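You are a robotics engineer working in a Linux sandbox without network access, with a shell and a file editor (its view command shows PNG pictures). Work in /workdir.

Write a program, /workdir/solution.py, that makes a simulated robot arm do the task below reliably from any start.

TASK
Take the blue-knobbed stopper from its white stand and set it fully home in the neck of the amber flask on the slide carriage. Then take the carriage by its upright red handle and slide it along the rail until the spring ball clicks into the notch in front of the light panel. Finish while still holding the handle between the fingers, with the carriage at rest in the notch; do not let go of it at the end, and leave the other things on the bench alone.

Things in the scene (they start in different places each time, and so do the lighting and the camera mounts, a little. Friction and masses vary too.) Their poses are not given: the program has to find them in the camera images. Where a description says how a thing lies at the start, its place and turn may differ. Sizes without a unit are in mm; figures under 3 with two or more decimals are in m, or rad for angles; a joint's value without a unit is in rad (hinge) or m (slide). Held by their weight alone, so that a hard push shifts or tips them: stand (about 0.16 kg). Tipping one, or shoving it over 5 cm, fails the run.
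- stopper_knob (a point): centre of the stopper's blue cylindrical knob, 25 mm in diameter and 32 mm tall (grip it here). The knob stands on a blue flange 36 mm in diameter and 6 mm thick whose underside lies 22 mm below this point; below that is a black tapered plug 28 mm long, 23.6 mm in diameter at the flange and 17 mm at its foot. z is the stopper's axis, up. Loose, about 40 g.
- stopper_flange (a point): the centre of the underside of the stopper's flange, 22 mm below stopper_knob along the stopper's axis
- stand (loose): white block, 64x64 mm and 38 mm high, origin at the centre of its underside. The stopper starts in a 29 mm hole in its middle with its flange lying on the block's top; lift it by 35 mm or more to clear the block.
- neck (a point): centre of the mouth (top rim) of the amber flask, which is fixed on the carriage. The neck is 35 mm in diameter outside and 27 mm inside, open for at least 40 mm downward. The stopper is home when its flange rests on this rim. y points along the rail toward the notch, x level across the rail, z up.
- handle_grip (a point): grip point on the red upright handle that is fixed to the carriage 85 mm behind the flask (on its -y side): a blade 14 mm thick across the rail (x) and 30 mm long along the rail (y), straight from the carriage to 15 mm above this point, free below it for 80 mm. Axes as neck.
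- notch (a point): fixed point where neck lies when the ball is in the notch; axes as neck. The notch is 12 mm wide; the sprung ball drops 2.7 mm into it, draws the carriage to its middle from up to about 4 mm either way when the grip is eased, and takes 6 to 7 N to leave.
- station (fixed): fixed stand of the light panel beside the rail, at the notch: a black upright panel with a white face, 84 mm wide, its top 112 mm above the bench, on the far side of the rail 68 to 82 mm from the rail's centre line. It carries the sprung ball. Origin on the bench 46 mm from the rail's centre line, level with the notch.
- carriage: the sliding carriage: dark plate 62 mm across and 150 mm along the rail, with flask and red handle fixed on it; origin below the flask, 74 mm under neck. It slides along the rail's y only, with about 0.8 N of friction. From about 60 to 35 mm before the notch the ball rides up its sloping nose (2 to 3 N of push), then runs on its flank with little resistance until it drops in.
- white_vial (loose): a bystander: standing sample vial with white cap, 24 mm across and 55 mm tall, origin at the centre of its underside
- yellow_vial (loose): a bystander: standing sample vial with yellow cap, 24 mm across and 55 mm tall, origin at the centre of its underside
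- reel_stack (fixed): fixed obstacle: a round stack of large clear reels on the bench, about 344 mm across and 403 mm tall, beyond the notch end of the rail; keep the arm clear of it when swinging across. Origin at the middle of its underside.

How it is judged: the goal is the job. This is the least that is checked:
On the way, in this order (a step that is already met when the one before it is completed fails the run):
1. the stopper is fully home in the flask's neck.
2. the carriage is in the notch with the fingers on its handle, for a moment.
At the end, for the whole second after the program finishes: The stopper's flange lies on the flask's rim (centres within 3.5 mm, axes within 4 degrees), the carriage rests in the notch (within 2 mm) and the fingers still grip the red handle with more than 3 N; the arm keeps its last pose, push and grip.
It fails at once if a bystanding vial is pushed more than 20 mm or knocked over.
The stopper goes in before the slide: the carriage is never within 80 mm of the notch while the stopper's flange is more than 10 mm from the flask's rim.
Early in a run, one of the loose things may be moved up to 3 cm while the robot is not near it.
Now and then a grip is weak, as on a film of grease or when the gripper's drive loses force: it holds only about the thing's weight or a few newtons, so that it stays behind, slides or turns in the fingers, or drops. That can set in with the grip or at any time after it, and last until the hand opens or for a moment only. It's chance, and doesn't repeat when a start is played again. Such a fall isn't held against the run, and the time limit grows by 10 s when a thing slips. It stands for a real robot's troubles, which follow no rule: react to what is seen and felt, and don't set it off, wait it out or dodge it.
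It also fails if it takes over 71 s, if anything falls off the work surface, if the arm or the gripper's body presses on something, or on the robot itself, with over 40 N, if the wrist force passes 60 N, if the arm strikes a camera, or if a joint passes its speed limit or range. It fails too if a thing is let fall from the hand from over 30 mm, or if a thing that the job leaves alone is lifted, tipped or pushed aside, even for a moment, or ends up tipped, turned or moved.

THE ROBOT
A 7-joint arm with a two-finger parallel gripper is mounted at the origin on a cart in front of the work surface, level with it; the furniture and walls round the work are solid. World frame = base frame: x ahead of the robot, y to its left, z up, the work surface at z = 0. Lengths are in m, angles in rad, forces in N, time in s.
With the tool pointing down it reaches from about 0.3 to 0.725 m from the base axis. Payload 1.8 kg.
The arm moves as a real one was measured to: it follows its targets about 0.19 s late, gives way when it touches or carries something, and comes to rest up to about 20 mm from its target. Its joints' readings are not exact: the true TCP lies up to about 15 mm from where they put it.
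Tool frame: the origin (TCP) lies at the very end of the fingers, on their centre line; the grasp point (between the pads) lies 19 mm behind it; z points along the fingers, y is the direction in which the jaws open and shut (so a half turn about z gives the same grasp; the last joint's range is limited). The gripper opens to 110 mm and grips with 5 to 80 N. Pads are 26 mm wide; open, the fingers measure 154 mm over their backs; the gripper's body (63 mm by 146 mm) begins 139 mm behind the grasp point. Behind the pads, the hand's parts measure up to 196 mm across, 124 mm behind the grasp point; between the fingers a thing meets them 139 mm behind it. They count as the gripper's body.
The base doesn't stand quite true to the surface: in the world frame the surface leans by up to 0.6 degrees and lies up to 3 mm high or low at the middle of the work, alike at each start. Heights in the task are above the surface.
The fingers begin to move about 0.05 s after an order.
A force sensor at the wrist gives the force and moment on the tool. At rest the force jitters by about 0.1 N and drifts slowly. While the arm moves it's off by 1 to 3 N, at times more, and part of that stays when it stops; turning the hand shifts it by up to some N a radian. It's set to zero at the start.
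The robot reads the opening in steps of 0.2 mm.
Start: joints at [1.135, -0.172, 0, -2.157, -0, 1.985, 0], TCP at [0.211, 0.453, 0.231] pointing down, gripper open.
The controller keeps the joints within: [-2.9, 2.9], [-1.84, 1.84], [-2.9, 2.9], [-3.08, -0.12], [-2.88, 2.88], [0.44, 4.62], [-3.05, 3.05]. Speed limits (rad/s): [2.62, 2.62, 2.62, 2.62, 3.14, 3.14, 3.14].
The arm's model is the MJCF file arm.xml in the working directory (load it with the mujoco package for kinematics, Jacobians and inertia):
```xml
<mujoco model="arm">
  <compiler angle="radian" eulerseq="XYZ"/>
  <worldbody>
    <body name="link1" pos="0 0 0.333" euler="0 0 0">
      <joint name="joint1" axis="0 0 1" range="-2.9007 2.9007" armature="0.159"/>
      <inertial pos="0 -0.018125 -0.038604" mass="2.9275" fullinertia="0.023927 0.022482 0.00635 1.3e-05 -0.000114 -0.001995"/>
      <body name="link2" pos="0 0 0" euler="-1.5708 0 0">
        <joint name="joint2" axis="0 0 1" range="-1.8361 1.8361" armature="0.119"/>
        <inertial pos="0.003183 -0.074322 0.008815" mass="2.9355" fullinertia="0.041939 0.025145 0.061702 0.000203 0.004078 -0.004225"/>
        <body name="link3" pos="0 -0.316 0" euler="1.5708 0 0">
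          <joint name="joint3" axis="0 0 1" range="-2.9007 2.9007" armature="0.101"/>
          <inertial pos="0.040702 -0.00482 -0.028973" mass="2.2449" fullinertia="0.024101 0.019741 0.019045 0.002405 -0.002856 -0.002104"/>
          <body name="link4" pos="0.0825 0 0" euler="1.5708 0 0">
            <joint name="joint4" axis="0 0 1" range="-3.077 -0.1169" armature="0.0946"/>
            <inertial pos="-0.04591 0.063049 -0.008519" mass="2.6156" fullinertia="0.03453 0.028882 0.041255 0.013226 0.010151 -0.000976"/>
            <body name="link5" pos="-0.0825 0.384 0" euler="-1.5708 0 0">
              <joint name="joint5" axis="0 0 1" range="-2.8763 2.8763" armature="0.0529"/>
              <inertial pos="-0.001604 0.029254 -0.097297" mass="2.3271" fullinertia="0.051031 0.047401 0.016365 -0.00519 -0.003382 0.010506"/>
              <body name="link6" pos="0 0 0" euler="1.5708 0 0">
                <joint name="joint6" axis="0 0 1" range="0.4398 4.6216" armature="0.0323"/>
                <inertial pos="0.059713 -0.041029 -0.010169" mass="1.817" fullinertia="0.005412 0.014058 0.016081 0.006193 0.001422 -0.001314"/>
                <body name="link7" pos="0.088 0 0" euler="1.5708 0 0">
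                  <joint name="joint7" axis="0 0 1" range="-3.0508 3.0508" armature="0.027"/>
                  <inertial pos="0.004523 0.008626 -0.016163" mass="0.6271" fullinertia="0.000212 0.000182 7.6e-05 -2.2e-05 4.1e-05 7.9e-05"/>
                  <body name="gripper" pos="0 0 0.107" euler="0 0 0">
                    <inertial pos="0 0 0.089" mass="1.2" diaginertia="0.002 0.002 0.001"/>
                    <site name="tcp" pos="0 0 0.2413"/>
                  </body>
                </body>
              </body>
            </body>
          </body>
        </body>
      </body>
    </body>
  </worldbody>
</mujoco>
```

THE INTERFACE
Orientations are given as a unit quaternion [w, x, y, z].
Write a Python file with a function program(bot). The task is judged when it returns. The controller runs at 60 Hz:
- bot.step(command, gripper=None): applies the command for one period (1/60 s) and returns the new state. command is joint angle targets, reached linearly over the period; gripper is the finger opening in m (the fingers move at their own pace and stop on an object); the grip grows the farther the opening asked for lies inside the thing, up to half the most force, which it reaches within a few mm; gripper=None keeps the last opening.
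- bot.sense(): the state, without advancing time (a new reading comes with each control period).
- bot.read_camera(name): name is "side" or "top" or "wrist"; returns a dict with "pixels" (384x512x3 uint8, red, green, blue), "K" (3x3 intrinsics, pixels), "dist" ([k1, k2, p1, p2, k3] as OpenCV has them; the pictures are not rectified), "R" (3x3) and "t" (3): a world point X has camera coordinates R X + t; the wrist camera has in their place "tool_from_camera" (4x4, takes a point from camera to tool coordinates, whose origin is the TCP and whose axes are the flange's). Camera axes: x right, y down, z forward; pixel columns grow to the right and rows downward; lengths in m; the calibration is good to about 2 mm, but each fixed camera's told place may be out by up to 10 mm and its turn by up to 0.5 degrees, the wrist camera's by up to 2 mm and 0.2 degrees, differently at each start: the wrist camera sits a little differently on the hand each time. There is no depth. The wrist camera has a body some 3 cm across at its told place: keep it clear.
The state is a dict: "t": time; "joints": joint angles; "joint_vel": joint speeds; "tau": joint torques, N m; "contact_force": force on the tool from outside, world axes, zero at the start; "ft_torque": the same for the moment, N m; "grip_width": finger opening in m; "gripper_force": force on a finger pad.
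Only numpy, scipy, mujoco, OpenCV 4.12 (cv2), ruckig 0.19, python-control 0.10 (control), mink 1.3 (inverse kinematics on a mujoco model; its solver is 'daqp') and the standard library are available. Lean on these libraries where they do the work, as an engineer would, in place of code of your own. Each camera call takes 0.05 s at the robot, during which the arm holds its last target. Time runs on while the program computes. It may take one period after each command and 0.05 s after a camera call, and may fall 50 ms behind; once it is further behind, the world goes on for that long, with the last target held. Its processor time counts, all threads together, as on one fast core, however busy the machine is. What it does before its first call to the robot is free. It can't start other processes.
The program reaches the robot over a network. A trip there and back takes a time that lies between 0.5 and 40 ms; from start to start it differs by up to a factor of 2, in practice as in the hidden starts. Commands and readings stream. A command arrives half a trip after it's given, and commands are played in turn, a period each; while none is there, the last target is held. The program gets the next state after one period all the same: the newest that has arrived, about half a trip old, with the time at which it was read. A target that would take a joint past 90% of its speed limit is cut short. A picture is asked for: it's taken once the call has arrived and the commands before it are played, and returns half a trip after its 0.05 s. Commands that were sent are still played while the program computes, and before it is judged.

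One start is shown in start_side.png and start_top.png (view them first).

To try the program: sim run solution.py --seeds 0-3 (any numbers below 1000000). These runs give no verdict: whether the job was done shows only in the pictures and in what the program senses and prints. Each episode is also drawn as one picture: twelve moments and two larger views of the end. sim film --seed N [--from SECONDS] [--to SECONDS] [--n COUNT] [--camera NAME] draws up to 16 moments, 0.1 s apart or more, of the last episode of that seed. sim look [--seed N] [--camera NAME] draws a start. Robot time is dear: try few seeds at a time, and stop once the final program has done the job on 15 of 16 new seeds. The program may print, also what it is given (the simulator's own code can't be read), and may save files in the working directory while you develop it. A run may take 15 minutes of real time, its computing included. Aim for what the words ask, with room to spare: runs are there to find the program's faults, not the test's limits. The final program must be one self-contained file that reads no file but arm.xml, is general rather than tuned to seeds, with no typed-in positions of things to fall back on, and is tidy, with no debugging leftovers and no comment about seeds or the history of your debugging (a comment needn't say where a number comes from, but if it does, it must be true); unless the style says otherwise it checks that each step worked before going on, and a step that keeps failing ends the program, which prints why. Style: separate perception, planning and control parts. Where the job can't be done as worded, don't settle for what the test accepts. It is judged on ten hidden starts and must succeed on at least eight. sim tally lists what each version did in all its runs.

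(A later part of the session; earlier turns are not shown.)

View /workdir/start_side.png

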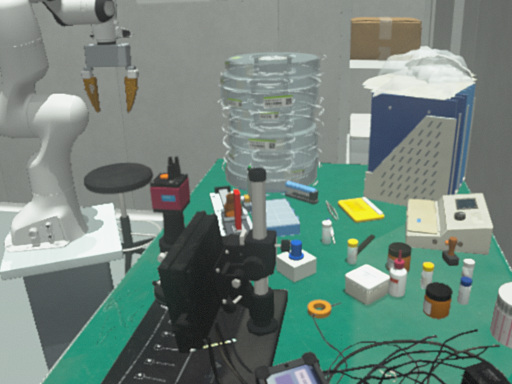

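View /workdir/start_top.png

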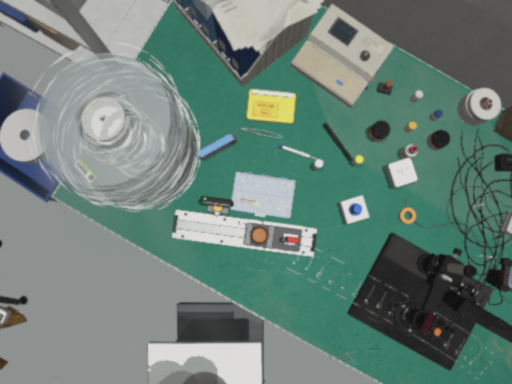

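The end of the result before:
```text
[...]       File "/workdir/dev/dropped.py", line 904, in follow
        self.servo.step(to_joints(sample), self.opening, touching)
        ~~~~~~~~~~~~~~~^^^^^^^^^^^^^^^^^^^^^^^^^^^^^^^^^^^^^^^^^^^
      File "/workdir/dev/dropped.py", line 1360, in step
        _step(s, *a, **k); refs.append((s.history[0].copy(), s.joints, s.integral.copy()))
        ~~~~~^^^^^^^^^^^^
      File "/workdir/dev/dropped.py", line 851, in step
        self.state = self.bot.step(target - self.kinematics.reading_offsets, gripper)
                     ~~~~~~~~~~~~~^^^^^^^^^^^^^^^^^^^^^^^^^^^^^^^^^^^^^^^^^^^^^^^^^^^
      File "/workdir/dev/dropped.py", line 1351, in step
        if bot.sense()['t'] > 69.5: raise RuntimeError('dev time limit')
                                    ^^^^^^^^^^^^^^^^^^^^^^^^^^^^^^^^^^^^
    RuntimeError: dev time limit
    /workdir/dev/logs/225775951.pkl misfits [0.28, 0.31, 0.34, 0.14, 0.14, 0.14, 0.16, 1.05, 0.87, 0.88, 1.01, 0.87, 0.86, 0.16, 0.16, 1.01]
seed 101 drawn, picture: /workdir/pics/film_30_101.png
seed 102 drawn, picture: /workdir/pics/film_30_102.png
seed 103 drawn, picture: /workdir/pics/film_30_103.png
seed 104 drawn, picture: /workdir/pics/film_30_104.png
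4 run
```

```bash
cd /workdir && cat dev/parts/2_planning.py dev/parts/5_task.py
```

```bash
cd /workdir && cat dev/parts/0_head.py dev/parts/3_control.py dev/parts/4_arm.py; sim tally
```

```text

# ======================================================================================
# Planning: where the hand should be, and timed paths between those poses
# ======================================================================================

# The tool in the neck's axes: fingers down, jaws across the rail, camera towards the notch.
HAND_AXES = np.array([[0.0, 1, 0], [1, 0, 0], [0, 0, -1]])
GRASP_DEPTH = 0.019
PAD_HALF_WIDTH = 0.013
TIP_CLEARANCE = 0.008               # between the fingertips and the flange, or the bench
CARRY_GAP = PLUG_LENGTH + 0.020     # between flange and rim while the stopper is carried
SWING_RADIUS = 0.36                 # tucked in, the hand passes well inside the reel stack
RESTING_TILT = np.radians(100)      # of the stopper's axis when it lies on its knob and flange
MOST_LEAN = np.radians(52)          # of the hand from the vertical


def hand_at(slide, across=0.0, along=0.0, up=0.0):
    """The tool pointing down, square to the rail, at this offset from the neck."""
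    return slide.neck @ pose_of((across, along, up), HAND_AXES)


def swing_via(start, goal):
    """A point that tucks the arm in, if it has to swing far round its base."""
    if angle_between(start[:2, 3], goal[:2, 3]) < 0.8:
        return None
    middle = unit(unit(start[:2, 3]) + unit(goal[:2, 3])) * SWING_RADIUS
    return np.r_[middle, max(start[2, 3], goal[2, 3])]


def handle_grasp(slide):
    return hand_at(slide, *(HANDLE_GRIP - GRASP_DEPTH * UP))


@dataclass
class Grasp:
    kind: str
    tool: np.ndarray        # in the stopper's frame
    width: float
    opening: float          # on the way down

    def half_turned(self):
        return Grasp(self.kind, self.tool @ pose_of(rotation=turn([0, 0, np.pi])), self.width, self.opening)


def knob_grasp(pitch=0.0):
    """Jaws along the stopper's x; the hand pitched from its axis towards its y."""
    along_axis = -0.016 + TIP_CLEARANCE + PAD_HALF_WIDTH * np.sin(pitch)
    past_axis = max(0.0, 0.015 - TIP_CLEARANCE - PAD_HALF_WIDTH * abs(np.cos(pitch)))
    tool = pose_of((0, -past_axis, along_axis), turn([-pitch, 0, 0]) @ HAND_AXES)
    return Grasp("knob", tool, KNOB_WIDTH, 0.036 if pitch else 0.05)


def end_grasp(tilt):
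    """From straight above, by both ends: this fits where the stopper lies alongside something."""
    axes = turn([-tilt, 0, 0]) @ HAND_AXES @ turn([0, 0, np.pi / 2])
    return Grasp("ends", pose_of((0, -0.009, 0.016 - STOPPER_LENGTH / 2), axes), STOPPER_LENGTH, STOPPER_LENGTH + 0.014)


LEANING_GRASP = knob_grasp(MOST_LEAN)


def tilt_of(stopper):
    return angle_between(stopper[:3, 2], UP)


def with_level_jaws(stopper):
    """The pose of a tilted stopper, turned about its own axis so that x is level and y is above."""
    axis = stopper[:3, 2]
    level = unit(np.cross(UP, axis))
    return pose_of(stopper[:3, 3], np.c_[level, np.cross(axis, level), axis])


def tool_for_gap(slide, held, heading, gap):
    """The tool pose that holds the stopper upright with its flange `gap` above the rim."""
    return slide.neck @ pose_of(UP * (KNOB_OVER_FLANGE + gap), turn(UP * heading)) @ np.linalg.inv(held)


def carry_via(slide, start, goal):
    """A point that leads the hanging stopper round the handle, if the straight way is too near."""
    a, b = place(np.linalg.inv(slide.neck), [start[:3, 3], goal[:3, 3]])
    clearance, front = 0.055, HANDLE_GRIP[1] + 0.015
    if a[1] > front or abs(np.interp(front, [a[1], b[1]], [a[0], b[0]])) > clearance:
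        return None
    return place(slide.neck, (np.copysign(clearance, a[0]), front, b[2]))


class RescuePlanner:
    """Plans the leaning grasps and insertions that a fallen stopper needs.

    A stopper on its side is gripped with the hand leaning over its knob. Half a turn of the wrist
    then stands it upright, and it goes into the neck with the hand still leaning.
    """

    # Spheres (x, y, z, radius) in the tool frame. A finger's y is measured from its pad.
    BODY = np.array([(0, -0.062, -0.165, 0.036), (0, 0.062, -0.165, 0.036), (0, 0, -0.175, 0.040),
                     (0.064, 0, -0.221, 0.025), (0, 0, -0.250, 0.060), (0, 0, -0.340, 0.100)])
    FINGER = np.array([(0, 0.003, -0.012, 0.013), (0, 0.009, -0.055, 0.017), (0, 0.015, -0.100, 0.021)])
    SMALL_THINGS_HEIGHT = 0.06
    BASE_RADIUS = 0.22
    MARGIN = 0.01

    def __init__(self, bench, slide, stand, kinematics, joints):
        self.bench, self.slide, self.kinematics, self.joints = bench, slide, kinematics, joints
        # Upright posts (x, y, top, radius): the flask, the handle, the light panel and the stand.
        self.posts = np.array([(*slide.neck[:3, 3], 0.024),
                               (*place(slide.neck, (0, HANDLE_GRIP[1], HANDLE_TOP)), 0.017),
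                               (*place(slide.notch, (0.075, 0, 0.015)), 0.043),
                               (*stand[:2], slide.bench_height + 0.038, 0.045)])
        # The map overstates tall things: an upright hand may come as near them as it does at the stand.
        at_stand = pose_of(stand, hand_at(slide)[:3, :3])
        self.least_upright_gap = min(0.0, self.gap(at_stand, self.BODY)) - self.MARGIN

    def fingers(self, opening):
        finger = self.FINGER + (0, opening / 2, 0, 0)
        return np.r_[finger, finger * (1, -1, 1, 1)]

    def gap(self, tool, spheres, small_things=True):
        """The least gap between these spheres and the things on the bench, or the robot's base."""
        centres, radii = place(tool, spheres[:, :3]), spheres[:, 3]
        to_anything, to_tall = self.bench.room(centres)
        offsets = centres[:, None] - self.posts[:, :3]
        beside_posts = np.hypot(offsets[..., 0], offsets[..., 1]) - self.posts[:, 3]
        to_posts = np.hypot(beside_posts.clip(0), offsets[..., 2].clip(0)).min(1)
        distances = [to_tall, to_posts, np.hypot(*centres[:, :2].T) - self.BASE_RADIUS]
        if small_things:
            above = centres[:, 2] - self.slide.bench_height - self.SMALL_THINGS_HEIGHT
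            distances.append(np.hypot(to_anything, above.clip(0)))
        return (np.min(distances, axis=0) - radii).min()

    def hand_gap(self, stopper, grasp):
        return self.gap(stopper @ grasp.tool, np.r_[self.BODY, self.fingers(grasp.opening)])

    def reachable(self, tool):
        return self.kinematics.reach(tool, self.joints) is not None

    def safe_upright(self, tool):
        return self.gap(tool, self.BODY) > self.least_upright_gap and self.reachable(tool)

    def can_lean(self, stopper):
        """Whether the lying stopper can be given the leaning grasp where it is."""
        return self.hand_gap(stopper, LEANING_GRASP) > self.MARGIN / 2 and self.reachable(stopper @ LEANING_GRASP.tool)

    def best_grasp(self, stopper, grasps, views, blocked):
        """Of these near-upright grasps, the one with the barest mat under its fingertips.

        Kinds of grasp listed in `blocked` come last.
        """
        def merit(grasp):
            tool = stopper @ grasp.tool
            tip = box((-0.012, 0, 0.012), grasp.opening / 2 + np.array([0, 0.004, 0.008]), (0.0,))
            tips = place(tool, np.r_[tip, tip * (1, -1, 1)])
            bare = np.any([view.shows_mat(tips) for view in views], axis=0).mean()
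            squeeze = min(0.0, self.gap(tool, self.fingers(grasp.opening), small_things=False))
            wrist_turn = abs(self.kinematics.reach(tool, self.joints)[6] - self.joints[6])
            return bare + squeeze / 0.02 - 0.02 * wrist_turn - 2 * blocked.count(grasp.kind)

        grasps = [g for grasp in grasps for g in (grasp, grasp.half_turned()) if self.safe_upright(stopper @ g.tool)]
        if not grasps:
            raise Failure("the stopper lies where the hand can't safely reach it")
        return max(grasps, key=merit)

    def resting_place(self, near, grasp):
        """Where on the bare mat, and which way round, to lay the stopper for the leaning grasp."""
        ticks = np.arange(-0.3, 0.3, 0.02)
        spots = box(near[0] + ticks, near[1] + ticks, (self.slide.bench_height + 0.015,))
        spots = spots[(self.bench.room(spots)[0] > 0.04) & (np.abs(np.hypot(*spots[:, :2].T) - 0.52) < 0.13)]
        plug = np.r_[place(np.linalg.inv(LEANING_GRASP.tool), (0, 0, -0.04)), 0.015]
        spheres, options = np.vstack([self.BODY, self.fingers(LEANING_GRASP.opening), plug]), []
        for spot, heading in itertools.product(spots, np.arange(16) * np.pi / 8):
            pose = pose_of(spot, turn(UP * heading) @ turn([RESTING_TILT, 0, 0]))
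            room = self.gap(pose @ LEANING_GRASP.tool, spheres)
            if room > self.MARGIN:
                options.append((room, pose))
        for _, pose in sorted(options, key=lambda option: -option[0]):
            if self.hand_gap(pose, grasp) > 0 and self.reachable(pose @ grasp.tool) and self.can_lean(pose):
                return pose
        raise Failure("there is no room on the bench to stand the fallen stopper up")

    def insertion_heading(self, grasp):
        """The turn about the neck that leaves the leaning hand enough room."""
        held = np.linalg.inv(grasp.tool)
        tools = {heading: tool_for_gap(self.slide, held, heading, 0.0) for heading in np.arange(-12, 12) * np.pi / 12}
        rooms = {heading: self.gap(tool, self.BODY) for heading, tool in tools.items()}
        for heading in sorted(tools, key=lambda heading: 0.02 * abs(heading) - min(rooms[heading], 0.07)):
            if rooms[heading] > self.MARGIN and self.reachable(tools[heading]):
                return heading
        raise Failure("there is no room for the hand to lean beside the flask")


class Path:
    """A jerk-limited run from rest to rest along `shape(share)`, with share going from 0 to 1."""

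    def __init__(self, shape, length, speed, acceleration):
        self.shape, self.length = shape, max(length, 1e-6)
        self.generator = ruckig.Ruckig(1, DT)
        self.input, self.output = ruckig.InputParameter(1), ruckig.OutputParameter(1)
        self.input.target_position = [self.length]
        self.input.max_velocity, self.input.max_acceleration = [speed], [acceleration]
        self.input.max_jerk = [8 * acceleration]

    def brake(self):
        self.input.control_interface = ruckig.ControlInterface.Velocity
        self.input.max_acceleration = [3 * self.input.max_acceleration[0]]
        self.input.max_jerk = [6 * self.input.max_jerk[0]]

    def __iter__(self):
        result = ruckig.Result.Working
        while result == ruckig.Result.Working:
            result = self.generator.update(self.input, self.output)
            self.output.pass_to_input(self.input)
            yield self.shape(min(self.output.new_position[0] / self.length, 1.0))


def tool_path(start, goal, speed, acceleration, via=None):
    """Tool poses on a straight line, or on a curve through one point."""
    points = np.array([start[:3, 3], *([] if via is None else [via]), goal[:3, 3]])
    lengths = np.r_[0, np.cumsum(np.linalg.norm(np.diff(points, axis=0), axis=1) + 1e-6)]
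    curve = make_interp_spline(lengths / lengths[-1], points, k=len(points) - 1)
    rotation = turn_between(start, goal)
    length = max(lengths[-1], 0.25 * np.linalg.norm(rotation))
    return Path(lambda share: pose_of(curve(share), turn(share * rotation) @ start[:3, :3]),
                length, speed, acceleration)


def joint_path(start, goal):
    """Joint angles on a straight line; the last joint may go fastest, as it moves the least mass."""
    length = np.max(np.abs(goal - start) / (0.9, 0.9, 0.9, 0.9, 1.4, 1.4, 2.2))
    return Path(lambda share: start + share * (goal - start), length, 1.0, 2.2)


# ======================================================================================
# The task
# ======================================================================================

class Job:
    OPEN, WIDE_OPEN = 0.05, 0.11
    # Heights of the fingertips over the neck: clear of the handle, and clear with a stopper too.
    TRAVEL_HEIGHT, TURNING_HEIGHT = 0.075, 0.125

    def __init__(self, bot, kinematics):
        self.arm = Arm(bot, kinematics)
        self.top_view = None
        self.slide = None
        self.stand = None           # the knob's centre at the start
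        self.stopper = None         # its pose when last seen
        self.pose_in_doubt = False  # whether it may have moved or tipped since
        self.grasp = knob_grasp()
        self.held = None            # its pose in the tool frame, while it's in the hand
        self.heading = None         # of the hand about the neck, once an insertion is planned
        self.search_views = []
        self.blocked_grasps = []    # the kinds of grasp at which a fingertip met something
        self.search_angles = itertools.cycle((0.0, 1.0, -1.0))  # so that a new search has new views

    def run(self):
        self.arm.centre_wrist_camera()
        self.say(f"  mount {self.arm.mount_correction*1e3}") #DBG
        self.attempt("finding the things", self.spot_things, tries=3)
        self.attempt("surveying the slide", self.survey, tries=2)
        self.attempt("seating the stopper", self.seat_stopper, tries=6)
        self.attempt("sliding the carriage", self.slide_to_notch, tries=5)

    def say(self, message):
        print(f"[{self.arm.state['t']:5.1f} s] {message}")

    def attempt(self, name, step, tries):
        for _ in range(tries):
            try:
                step()
            except Setback as setback:
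                reason = str(setback)
                self.say(f"{name}: {reason}")
            else:
                self.say(f"{name}: done")
                return
        raise Failure(f"{name} failed {tries} times, the last because {reason}")

    def at_least(self, pose, height):
        """The pose, raised if need be to this height over the neck."""
        return shifted(pose, max(0.0, self.slide.neck[2, 3] + height - pose[2, 3]) * UP)

    def rise(self, height):
        self.arm.move(self.at_least(self.arm.aim, height), speed=0.2)

    def travel_to(self, goal, until=None):
        """Up, across and down again; higher if the hand has to turn far or holds the stopper."""
        arm = self.arm
        turning = np.linalg.norm(turn_between(arm.aim, goal)) > 0.3
        height = self.TURNING_HEIGHT if turning or self.in_hand() else self.TRAVEL_HEIGHT
        across = arm.reorient if turning else arm.move
        self.rise(height)
        if across(self.at_least(goal, height), until=until):
            arm.move(goal, speed=0.2, until=until)
        arm.settle()

    def update_slide(self, view):
        slide = relocate_slide(view, self.slide)
        if slide is None:
            raise Setback("the carriage can't be made out")
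        self.say(f"  neck moved {(slide.neck-self.slide.neck)[:3,3]*1e3} travel {slide.travel*1e3:.2f}") #DBG
        self.slide = slide

    # ---- Survey ----------------------------------------------------------------------

    def spot_things(self):
        self.top_view = self.arm.look("top")
        self.slide, self.stand = spot_slide(self.top_view), spot_stopper_on_stand(self.top_view)
        if self.slide is None or self.stand is None:
            self.arm.hold(0.3)
            raise Setback(f"the top camera doesn't show the {'slide' if self.slide is None else 'stopper'}")

    def survey(self):
        """Look from three places; fit the slide and the arm's reading errors, and find the stopper."""
        arm, outlines = self.arm, []
        first = hand_at(self.slide, across=-0.02, along=0.01, up=0.125)
        second = hand_at(self.slide, across=0.01, along=-0.075, up=0.09)
        third = pose_of(self.stand + 0.13 * UP + 0.01 * self.slide.along, first[:3, :3])
        for stop in (first, second, third):
            arm.move(stop, speed=0.45, acceleration=0.9, via=swing_via(arm.aim, stop))
            arm.settle(tolerance=0.01)
            view = arm.look()
            guess = (stop is first and spot_slide(view)) or self.slide
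            outlines += trace_slide(view, guess)
            result = calibrate(outlines, guess, arm.kinematics.reading_offsets)
            if result is None:
                raise Setback("the wrist camera's views don't fit the slide")
            self.slide, offsets = result
            self.say(f"  cal {len(outlines)} {self.slide.neck[:3,3]} {self.slide.travel:.4f} {np.degrees(offsets)}") #DBG
            arm.servo.recalibrate(offsets)
        knob = spot_stopper_near(view, np.r_[self.stand[:2], self.slide.bench_height + KNOB_ON_STAND], within=0.07)
        if knob is None:
            raise Setback("the stopper isn't where the top camera showed it")
        self.stand, self.stopper = knob, pose_of(knob, self.slide.neck[:3, :3])

    # ---- The stopper -----------------------------------------------------------------

    def seat_stopper(self):
        if not self.in_hand():
            if self.pose_in_doubt:
                self.search_for_stopper()
                if self.is_home():
                    return
            self.fetch_stopper()
        if self.heading is None:
            raise Failure("the stopper couldn't be laid down, and can't be inserted as it's held")
        self.carry()
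        self.insert()
        self.release_and_check()

    def is_home(self):
        in_neck = np.linalg.inv(self.slide.neck) @ self.stopper
        flange = place(in_neck, -KNOB_OVER_FLANGE * UP)
        aside, above, tilt = np.hypot(*flange[:2]), flange[2], tilt_of(in_neck)
        self.say(f"the flange is {1000 * aside:.1f} mm beside and {1000 * above:.1f} mm above the rim's centre, "
                 f"tilted {np.degrees(tilt):.1f} degrees")
        return aside < 0.003 and abs(above) < 0.0045 and tilt < 0.06

    def rescue_planner(self):
        arm = self.arm
        return RescuePlanner(BenchMap(self.top_view), self.slide, self.stand, arm.kinematics, arm.servo.reference)

    def search_for_stopper(self):
        """Find the stopper from above, then look from two sides to tell how it lies."""
        arm, last_seen, planner = self.arm, self.stopper[:3, 3], self.rescue_planner()

        def look_from(point, height):
            pose = pose_of((*point[:2], self.slide.neck[2, 3] + height), hand_at(self.slide)[:3, :3])
            retreats = (shifted(pose, distance * self.slide.along) for distance in (0.0, 0.03, 0.06))
            pose = next(filter(planner.safe_upright, retreats), None)
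            if pose is None:
                raise Failure("the stopper lies where the hand can't safely look at it")
            self.travel_to(pose)
            return arm.look()

        self.rise(self.TRAVEL_HEIGHT)
        arm.opening = self.WIDE_OPEN
        for place_to_look in (last_seen, self.stand, self.slide.neck[:3, 3]):
            view = look_from(place_to_look, self.TURNING_HEIGHT)
            knob = spot_stopper_near(view, np.r_[last_seen[:2], self.slide.bench_height + 0.04], within=0.35)
            if knob is not None:
                break
        else:
            raise Setback("the stopper is nowhere in sight")
        sideways = turn(UP * next(self.search_angles)) @ self.slide.neck[:3, 0]
        self.search_views = [look_from(knob + side * sideways, 0.1) for side in (0.035, -0.035)]
        stopper = locate_fallen_stopper(self.search_views, knob)
        if stopper is None:
            raise Setback("the stopper's pose can't be made out")
        self.say(f"  found {stopper[:3,3]*1e3} axis {stopper[:3,2]} tilt {np.degrees(tilt_of(stopper)):.1f}") #DBG
        self.stopper, self.pose_in_doubt = stopper, False

    def fetch_stopper(self):
        """Pick the stopper up by its knob; if it lies badly, first move it to where that can be done."""
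        tilt, self.heading = tilt_of(self.stopper), None
        if tilt > RESTING_TILT + 0.5:
            raise Failure("the stopper stands on its head, where its knob can't be gripped")
        if tilt < 0.1:
            self.stopper, self.heading = pose_of(self.stopper[:3, 3], self.slide.neck[:3, :3]), 0.0
            self.pick_up(knob_grasp(), tilt_spread=0.005)
            return
        planner = self.rescue_planner()
        self.stopper, grasp = with_level_jaws(self.stopper), LEANING_GRASP

        def best_of(*grasps):
            return planner.best_grasp(self.stopper, grasps, self.search_views, self.blocked_grasps)

        if tilt < MOST_LEAN + 0.4:
            grasp = best_of(knob_grasp(min(tilt, MOST_LEAN)))
        elif tilt > RESTING_TILT + 0.15 or not planner.can_lean(self.stopper):
            first_grasp = best_of(knob_grasp(tilt), end_grasp(tilt))
            resting_place = planner.resting_place(self.stopper[:3, 3], first_grasp)
            self.say(f"  {first_grasp.kind} rest {resting_place[:3,3]} {resting_place[:3,2]}") #DBG
            self.pick_up(first_grasp, tilt_spread=0.05)
            self.lay_down(resting_place)
        self.heading = planner.insertion_heading(grasp)
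        self.say(f"  heading {np.degrees(self.heading):.0f}") #DBG
        self.pick_up(grasp, tilt_spread=0.1)

    def pick_up(self, grasp, tilt_spread):
        """Look closely, grip the stopper and lift it. If the grip is poor, put it back."""
        arm = self.arm
        self.pose_in_doubt, self.grasp = True, grasp
        arm.opening = max(self.OPEN, grasp.opening)
        self.travel_to(shifted(self.stopper @ grasp.tool, 0.05 * UP))
        stopper = locate_stopper([arm.look()], self.stopper, (0.006, 0.006, 0.003), (tilt_spread,) * 2)
        if stopper is None:
            raise Setback("the stopper isn't as it was last seen")
        self.say(f"  stopper {stopper[:3,3]*1e3} change {(stopper-self.stopper)[:3,3]*1e3} {np.degrees(turn_between(self.stopper,stopper))}") #DBG
        self.stopper, tool = stopper, stopper @ grasp.tool
        arm.opening = grasp.opening
        arm.move(shifted(tool, 0.035 * UP), speed=0.08)
        if arm.lower(tool, speed=0.045, force=4.0):
            arm.settle(tolerance=0.0012)
        elif (arm.pose - tool)[2, 3] > 0.005:
            self.blocked_grasps.append(grasp.kind)
            self.rise(self.TRAVEL_HEIGHT)
            raise Setback("a fingertip met something on the way to the stopper")
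        tool = arm.aim
        if not (arm.grip(grasp.width) and self.lift()):
            if self.in_hand():
                arm.lower(tool, speed=0.08, force=4.0)
                arm.hold(0.15, touching=True)
            self.let_go()
            raise Setback("the grip on the stopper was poor")

    def let_go(self):
        self.arm.set_fingers(self.grasp.opening, touching=True, speed=0.1)

    def lift(self):
        """Lift straight up to carrying height. Returns whether the stopper came along firmly."""
        arm, start = self.arm, self.arm.aim

        def failing():
            return not arm.holds(self.grasp.width)

        self.held = np.linalg.inv(arm.pose) @ self.stopper
        self.measure_held(arm.look(), spread=(0.002, 0.003, 0.002))
        arm.move(shifted(start, 0.015 * UP), speed=0.08, until=failing)
        arm.hold(0.15)
        if self.measure_held(arm.look()) > 0.0045 or failing():
            return False
        height = max(tool_for_gap(self.slide, self.held, 0.0, CARRY_GAP)[2, 3], arm.aim[2, 3])
        return arm.move(shifted(start, (height - start[2, 3]) * UP), speed=0.15, acceleration=0.5, until=failing)

    def measure_held(self, view, spread=(0.002, 0.001, 0.012)):
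        """Update the stopper's pose in the hand; returns how far it has moved there."""
        tool = view.tool_pose()
        stopper = locate_stopper([view], tool @ self.held, spread, (0.1, 0.005))
        if stopper is None:
            self.say("  held: no fit") #DBG
            return np.inf
        before, self.held = self.held, np.linalg.inv(tool) @ stopper
        self.say(f"  held {self.held[:3,3]*1e3} {np.degrees(self.held[:2,2])} w {self.arm.state['grip_width']*1e3:.1f} f {self.arm.state['gripper_force']:.1f}") #DBG
        return np.linalg.norm((self.held - before)[:3, 3])

    def in_hand(self):
        return self.arm.spans(self.grasp.width) or self.arm.state["gripper_force"] > 2.0

    def dropped(self):
        return not self.in_hand()

    def check_still_held(self):
        if self.dropped():
            self.stopper = self.arm.pose @ self.held
            raise Setback("the stopper fell from the fingers")

    def lay_down(self, resting_place):
        arm, down = self.arm, resting_place @ np.linalg.inv(self.held)
        self.travel_to(shifted(down, 0.015 * UP), until=self.dropped)
        self.check_still_held()
        arm.lower(shifted(down, -0.015 * UP), speed=0.025, force=3.0, touching=True)
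        self.stopper = pose_of((arm.pose @ self.held)[:3, 3], resting_place[:3, :3])
        self.let_go()
        self.rise(self.TRAVEL_HEIGHT)
        self.say("the stopper is laid down for a better grip")

    def tool_for_gap(self, gap):
        return tool_for_gap(self.slide, self.held, self.heading, gap)

    def carry(self):
        """Bring the stopper over the neck, and measure both afresh in one picture."""
        arm, hover = self.arm, self.tool_for_gap(CARRY_GAP)
        if np.linalg.norm(turn_between(arm.aim, hover)) > 0.3:
            self.travel_to(hover, until=self.dropped)
        else:
            arm.move(hover, speed=0.25, acceleration=0.5, via=carry_via(self.slide, arm.aim, hover), until=self.dropped)
            arm.settle()
        view = arm.look()
        self.check_still_held()
        if self.measure_held(view) == np.inf and not arm.holds(self.grasp.width):
            raise Setback("the stopper is slipping, and its pose in the hand can't be made out")
        self.slide = relocate_slide(view, self.slide) or self.slide

    def insert(self):
        """Lower the plug into the neck until the flange presses on the rim."""
        arm = self.arm
        arm.move(self.tool_for_gap(PLUG_LENGTH + 0.006), speed=0.06)
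        arm.settle(tolerance=0.0015, patience=0.6)
        self.check_still_held()
        if arm.lower(self.tool_for_gap(0.005), speed=0.04, force=4.0):
            arm.hold(0.15)
            arm.lower(self.tool_for_gap(-0.018), speed=0.015, force=3.5, touching=True)
        gap = (arm.pose - self.tool_for_gap(0.0))[2, 3]
        self.say(f"  inserted {(arm.pose - self.tool_for_gap(0.0))[:3,3]*1e3} {arm.force}") #DBG
        if gap > 0.008:
            arm.move(shifted(arm.aim, (CARRY_GAP - gap) * UP), speed=0.08)
            raise Setback(f"the plug stuck with the flange {1000 * gap:.0f} mm above the rim")

    def release_and_check(self):
        """Let go, and see from two sides that the flange lies on the rim."""
        arm = self.arm
        arm.set_fingers(self.OPEN, touching=True)
        self.stopper = self.slide.neck @ pose_of(KNOB_OVER_FLANGE * UP)
        self.travel_to(hand_at(self.slide, along=0.01, up=self.TRAVEL_HEIGHT))
        ahead = arm.look()
        self.travel_to(hand_at(self.slide, along=HANDLE_GRIP[1], up=self.TRAVEL_HEIGHT))
        behind = arm.look()
        self.update_slide(behind)
        stopper = locate_stopper([ahead, behind], self.stopper, (0.01, 0.01, 0.01), (0.1, 0.1))
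        if stopper is not None:
            self.stopper = stopper
        if stopper is None or not self.is_home():
            raise Setback("the stopper isn't home")

    # ---- The carriage ----------------------------------------------------------------

    def slide_to_notch(self):
        arm = self.arm
        self.take_handle()
        if self.slide.travel > 0.025:
            self.push_carriage(self.slide.travel - 0.02, speed=0.06)
        for _ in range(3):
            if abs(self.slide.travel) > 0.001:
                # The soft arm lags by a few mm under the ball's drag; the notch stops any excess.
                self.push_carriage(self.slide.travel + np.copysign(0.003, self.slide.travel), speed=0.015)
        arm.hold(0.3, touching=True)
        self.update_slide(arm.look())
        self.say(f"the carriage rests {1000 * abs(self.slide.travel):.1f} mm from the notch, "
                 f"gripped with {arm.state['gripper_force']:.0f} N")
        if abs(self.slide.travel) > 0.0013:
            raise Setback("the carriage isn't in the notch")
        if not arm.holds(HANDLE_WIDTH):
            raise Setback("the grip on the handle weakened")

    def take_handle(self):
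        arm = self.arm
        arm.set_fingers(self.OPEN, touching=True)
        if arm.aim[2, 3] > self.slide.neck[2, 3] + HANDLE_TOP:
            self.travel_to(hand_at(self.slide, along=HANDLE_GRIP[1], up=self.TRAVEL_HEIGHT))
        self.update_slide(arm.look())
        arm.move(handle_grasp(self.slide), speed=0.1)
        arm.settle(tolerance=0.001)
        if not arm.grip(HANDLE_WIDTH):
            raise Setback("the grip on the handle was poor")

    def push_carriage(self, distance, speed):
        """Move the carriage along the rail, stop pressing, and see where it is."""
        arm, before = self.arm, self.arm.pose
        arm.move(shifted(before, distance * self.slide.along), speed=speed, touching=True,
                 until=lambda: not arm.holds(HANDLE_WIDTH))
        arm.hold(0.3, touching=True)
        arm.stop_pressing()
        self.slide = self.slide.advanced((arm.pose - before)[:3, 3] @ self.slide.along)
        self.update_slide(arm.look())
        slip = (arm.pose - handle_grasp(self.slide))[:3, 3] @ self.slide.along
        self.say(f"  slip {slip*1e3:.1f} force {arm.force}") #DBG
        if abs(slip) > 0.006 or not arm.holds(HANDLE_WIDTH):
            raise Setback("the handle slipped in the fingers")


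def program(bot):
    kinematics = Kinematics()
    try:
        Job(bot, kinematics).run()
    except Failure as failure:
        print(f"Stopped: {failure}")
```

```text
"""Set the stopper in the flask, then slide the carriage into its notch.

Parts: geometry and the arm's model, perception, planning, control, and the task sequence.
Units are m, rad, N and s. Poses are 4x4 matrices in the base frame unless named otherwise.
"""
import itertools
from collections import deque
from dataclasses import dataclass

import cv2
import mink
import mujoco
import numpy as np
import ruckig
from scipy.interpolate import make_interp_spline
from scipy.optimize import least_squares
from scipy.spatial.transform import Rotation

cv2.setNumThreads(1)

DT = 1 / 60
UP = np.array([0.0, 0.0, 1.0])
REACH = 0.76


class Failure(Exception):
    """The job can't go on; the message says why."""


class Setback(Exception):
    """A step went wrong in a way that trying again may mend."""


# ======================================================================================
# Geometry and the arm's model
# ======================================================================================

def pose_of(position=(0, 0, 0), rotation=None):
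    pose = np.eye(4)
    pose[:3, 3] = position
    if rotation is not None:
        pose[:3, :3] = rotation
    return pose


def turn(rotation_vector):
    return cv2.Rodrigues(np.asarray(rotation_vector, float))[0]


def place(pose, points):
    return np.asarray(points, float) @ pose[:3, :3].T + pose[:3, 3]


def shifted(pose, offset):
    return pose_of(pose[:3, 3] + offset, pose[:3, :3])


def unit(vector):
    return vector / np.linalg.norm(vector)


def angle_between(a, b):
    return float(np.arccos(np.clip(unit(a) @ unit(b), -1, 1)))


def turn_between(start, goal):
    return Rotation.from_matrix(goal[:3, :3] @ start[:3, :3].T).as_rotvec()


class Kinematics:
    """The arm's rigid-body model, and the estimated errors of its joint readings."""

    def __init__(self):
        self.model = mujoco.MjModel.from_xml_path("arm.xml")
        self.data = mujoco.MjData(self.model)
        self.reading_offsets = np.zeros(7)
        self.configuration = mink.Configuration(self.model)
        self.tool_task = mink.FrameTask("tcp", "site", position_cost=1.0, orientation_cost=0.5)
        self.elbow_task = mink.PostureTask(self.model, cost=[0, 0, 0.01, 0, 0, 0, 0])
        self.limits = [mink.ConfigurationLimit(self.model, min_distance_from_limits=0.08)]

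    def tool_pose(self, joints):
        self.data.qpos[:] = joints
        mujoco.mj_kinematics(self.model, self.data)
        return pose_of(self.data.site_xpos[0], self.data.site_xmat[0].reshape(3, 3))

    def solve(self, pose, joints, iterations=2):
        """Joint angles near `joints` that put the tool at `pose`, leaving joint 3 as it is."""
        self.configuration.update(joints)
        self.elbow_task.set_target(joints)
        self.tool_task.set_target(mink.SE3.from_matrix(pose))
        for _ in range(iterations):
            change = mink.solve_ik(self.configuration, [self.tool_task, self.elbow_task], 1.0,
                                   "daqp", damping=1e-6, limits=self.limits)
            self.configuration.integrate_inplace(change, 1.0)
        return self.configuration.q.copy()

    def reach(self, pose, joints):
        """Joint angles for a pose that may be turned far from the present one, or None."""
        azimuth = np.arctan2(pose[1, 3], pose[0, 3])
        wrist = (azimuth - np.arctan2(pose[1, 0], pose[0, 0]) + np.pi) % (2 * np.pi) - np.pi
        start = np.array([azimuth, 0.0, joints[2], -2.1, 0.0, 2.1, np.clip(wrist, -2.7, 2.7)])
        solution = self.solve(pose, start, iterations=15)
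        low, high = self.model.jnt_range.T
        within_limits = np.all((solution > low + 0.25) & (solution < high - 0.25))
        wrist_bent = solution[5] < np.pi - 0.3
        exact = np.abs(self.tool_pose(solution) - pose).max() < 1e-3
        return solution if exact and within_limits and wrist_bent else None

    def dynamics(self, joints, velocity, acceleration):
        """The flange's Jacobian, the torque that an acceleration takes, and the joints' load."""
        self.data.qpos[:], self.data.qvel[:] = joints, velocity
        mujoco.mj_forward(self.model, self.data)
        flange, inertial = np.zeros((6, 7)), np.zeros(7)
        mujoco.mj_jacBody(self.model, self.data, flange[:3], flange[3:], self.model.body("gripper").id)
        mujoco.mj_mulM(self.model, self.data, inertial, acceleration)
        return flange, inertial, self.data.qfrc_bias.copy()


# ======================================================================================
# Control
# ======================================================================================

class Servo:
    """Makes the soft, sticky arm follow a joint reference.

    The arm acts as a spring and damper to its target, partly in joint space and partly at the
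    flange, so a wanted torque becomes an offset of the target. The spring, damper, friction and
    delay figures match measured moves; feedback on the joint readings takes up what they miss.
    """

    JOINT_STIFFNESS = np.diag([40.0, 30, 50, 25, 35, 25, 10])
    JOINT_DAMPING = np.diag([5.2, 7.0, 5.0, 5.8, 3.0, 2.4, 1.3])
    FLANGE_STIFFNESS = np.diag([400.0, 400, 400, 15, 15, 15])
    FLANGE_DAMPING = np.diag([36.0, 36, 36, 1.7, 1.7, 1.7])
    FRICTION = np.array([0.85, 0.45, 0.74, 0.87, 0.8, 0.6, 0.37])
    FRICTION_PER_LOAD = np.array([0, 0.02, 0, 0, 0, 0, 0])
    FRICTION_SHARE = 0.92           # compensating all of it would make the joints hunt
    UNMODELLED_WEIGHT = 3.4
    DELAY_TICKS = 7
    PROPORTIONAL_GAIN = 0.5
    INTEGRAL_GAIN = np.array([300.0, 300, 200, 250, 150, 120, 60])
    DEADBAND = np.array([0.5, 0.5, 1.0, 0.5, 1.5, 1.0, 2.5]) * 1e-3

    def __init__(self, bot, kinematics):
        self.bot, self.kinematics = bot, kinematics
        self.state = bot.sense()
        self.reference = self.joints
        self.velocity = np.zeros(7)
        self.history = deque([self.reference] * self.DELAY_TICKS, maxlen=self.DELAY_TICKS)
        self.direction = np.zeros(7)
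        self.friction_sign = np.zeros(7)
        self.integral = np.zeros(7)
        self.forces = deque([self.state["contact_force"]], maxlen=5)

    @property
    def joints(self):
        return self.state["joints"] + self.kinematics.reading_offsets

    @property
    def force(self):
        return np.mean(self.forces, axis=0)

    def recalibrate(self, reading_offsets):
        """Adopt new reading offsets without moving the arm."""
        change = reading_offsets - self.kinematics.reading_offsets
        self.kinematics.reading_offsets = reading_offsets
        self.reference = self.reference + change
        self.history = deque([past + change for past in self.history], maxlen=self.DELAY_TICKS)

    def relax(self):
        """Take the joints' present angles as the reference, so that the arm stops pressing."""
        self.reference, self.velocity = self.joints, np.zeros(7)
        self.history.extend([self.reference] * self.DELAY_TICKS)

    def step(self, reference, gripper=None, touching=False):
        """One period. When `touching`, errors aren't fought, so the arm stays a soft spring."""
        velocity = (reference - self.reference) / DT
        acceleration = np.clip((velocity - self.velocity) / DT, -8, 8)
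        flange, inertial, load = self.kinematics.dynamics(reference, velocity, acceleration)
        stiffness = self.JOINT_STIFFNESS + flange.T @ self.FLANGE_STIFFNESS @ flange
        damping = self.JOINT_DAMPING + flange.T @ self.FLANGE_DAMPING @ flange
        friction = self.FRICTION + self.FRICTION_PER_LOAD * np.abs(load)

        error = self.history[0] - self.joints
        moving = np.abs(velocity) > 0.004
        if touching:
            trust = 0.0
            self.direction = np.where(moving, np.sign(velocity), 0.0)
        else:
            off = np.abs(error) > self.DEADBAND
            wish = velocity + 3.0 * error * off
            self.direction = np.where(moving | off, np.sign(wish), self.direction)
            trust = 1 / (1 + (np.abs(velocity).max() / 0.15) ** 2)
            self.integral += self.INTEGRAL_GAIN * np.clip(error, -0.004, 0.004) * off * trust * DT
            self.integral = np.clip(self.integral, -friction / 2, friction / 2)
        self.friction_sign += np.clip(self.direction - self.friction_sign, -0.5, 0.5)

        torque = (inertial + damping @ velocity + self.UNMODELLED_WEIGHT * flange[2]
                  + self.FRICTION_SHARE * friction * self.friction_sign + self.integral)
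        target = reference + np.linalg.solve(stiffness, torque) + self.PROPORTIONAL_GAIN * trust * error
        self.state = self.bot.step(target - self.kinematics.reading_offsets, gripper)
        self.reference, self.velocity = reference, velocity
        self.history.append(reference)
        self.forces.append(self.state["contact_force"])


class Arm:
    """Tool moves, the gripper and the cameras."""

    BUMP_FORCE = 15.0
    SQUEEZE = 0.013         # asked-for opening inside the thing: enough for the full grip
    FIRM_GRIP = 33.0        # of the full 40 N; less means that the grip is failing

    def __init__(self, bot, kinematics):
        self.bot, self.kinematics = bot, kinematics
        self.servo = Servo(bot, kinematics)
        self.opening = self.state["grip_width"]
        self.mount_correction = np.zeros(3)

    @property
    def state(self):
        return self.servo.state

    @property
    def force(self):
        return self.servo.force

    @property
    def pose(self):
        return self.kinematics.tool_pose(self.servo.joints)

    @property
    def aim(self):
        return self.kinematics.tool_pose(self.servo.reference)

    def move(self, goal, speed=0.3, acceleration=0.7, via=None, until=None, touching=False):
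        """Take the tool to `goal`. Returns False if `until()` came true and cut the move short."""
        path = tool_path(self.aim, goal, speed, acceleration, via)
        return self.follow(path, self.joints_for, until, touching)

    def reorient(self, goal, until=None):
        """As `move`, but joint by joint, for large turns in free space."""
        joints = self.kinematics.reach(goal, self.servo.reference)
        if joints is None:
            raise Failure("the arm can't reach the pose it needs")
        return self.follow(joint_path(self.servo.reference, joints), lambda sample: sample, until, False)

    def joints_for(self, pose):
        return self.kinematics.solve(pose, self.servo.reference)

    def follow(self, path, to_joints, until, touching):
        start_force, bumped, stopped = self.force, False, False
        for sample in path:
            self.servo.step(to_joints(sample), self.opening, touching)
            bumped = bumped or np.linalg.norm(self.force - start_force) > self.BUMP_FORCE
            if not stopped and (bumped or (until and until())):
                stopped = True
                path.brake()
        if bumped:
            self.stop_pressing()
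            raise Setback("the hand ran into something")
        return not stopped

    def lower(self, goal, speed, force, touching=False):
        """Go down to `goal`, or until something pushes back; then stop pressing and return False.

        The force sensor errs while the arm moves, so a contact counts only if it's felt at rest too.
        """
        start = self.force
        for _ in range(3):
            if self.move(goal, speed, until=lambda: (self.force - start)[2] > force, touching=touching):
                return True
            self.hold(0.15, touching=True)
            if (self.force - start)[2] > force / 2:
                break
        self.stop_pressing()
        return False

    def hold(self, duration, touching=False):
        for _ in range(round(duration / DT)):
            self.servo.step(self.servo.reference, self.opening, touching)

    def settle(self, tolerance=0.003, patience=1.0):
        """Wait until the tool is still, and near its aim."""
        self.hold(0.15)
        for _ in range(round(patience / DT)):
            near = np.linalg.norm((self.pose - self.aim)[:3, 3]) < tolerance
            if near and np.abs(self.state["joint_vel"]).max() < 0.012:
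                return
            self.hold(DT)

    def stop_pressing(self):
        self.servo.relax()
        self.hold(0.2, touching=True)

    def set_fingers(self, opening, touching=False, speed=0.15, wait=0.2):
        steps = max(1, round(abs(opening - self.opening) / speed / DT))
        for value in np.linspace(self.opening, opening, steps + 1)[1:]:
            self.opening = value
            self.hold(DT, touching)
        self.hold(wait, touching)

    def grip(self, width):
        self.set_fingers(min(self.opening, width + 0.010), touching=True, wait=0)
        self.set_fingers(width - self.SQUEEZE, touching=True, speed=0.045)
        return self.holds(width)

    def spans(self, width):
        """Whether the closed fingers are held apart by something of this width (the pads give a little)."""
        return self.opening < width and -0.009 < self.state["grip_width"] - width < 0.003

    def holds(self, width):
        return self.spans(width) and self.state["gripper_force"] > self.FIRM_GRIP

    def look(self, camera="wrist"):
        picture = self.bot.read_camera(camera)
        if camera == "wrist":
            mount = shifted(np.asarray(picture["tool_from_camera"]), self.mount_correction)
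            picture = {**picture, "tool_from_camera": mount}
        return View(picture, self.bot.sense(), self.kinematics)

    def centre_wrist_camera(self):
        """Correct the camera's told place sideways, so that the jaws close evenly on what it sees."""
        self.mount_correction[1] -= jaw_centre(self.look(), self.state["grip_width"])

version 1, dev/probe0.py: 1 runs, on seeds 0; peak wrist force 0 N, highest fall 0 mm, largest shift of a thing to be left alone 0 mm
version 2, dev/probe1.py: 1 runs, on seeds 0; peak wrist force 2 N, highest fall 0 mm, largest shift of a thing to be left alone 0 mm
version 3, dev/logged.py: 1 runs, on seeds 1; peak wrist force 6 N, highest fall 0 mm, largest shift of a thing to be left alone 0 mm
version 4, dev/logged.py: 3 runs, on seeds 2-4; peak wrist force 6 N, highest fall 0 mm, largest shift of a thing to be left alone 0 mm
version 5, dev/logged.py: 8 runs, on seeds 5-12; peak wrist force 6 N, highest fall 0 mm, largest shift of a thing to be left alone 0 mm
version 6, dev/dropped.py: 3 runs, on seeds 9,19,49; peak wrist force 7 N, highest fall 94 mm, largest shift of a thing to be left alone 0 mm
version 7, dev/dropped.py: 4 runs, on seeds 16,19,23,56; peak wrist force 13 N, highest fall 94 mm, largest shift of a thing to be left alone 0 mm
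version 8, dev/dropped.py: 3 runs, on seeds 16,19,23; peak wrist force 7 N, highest fall 96 mm, largest shift of a thing to be left alone 1 mm
version 9, dev/weakened.py: 2 runs, on seeds 15,25; peak wrist force 6 N, highest fall 0 mm, largest shift of a thing to be left alone 3 mm
version 10, dev/dropped.py: 4 runs, on seeds 101-104; peak wrist force 7 N, highest fall 94 mm, largest shift of a thing to be left alone 0 mm
The program as it stands hasn't run.
```

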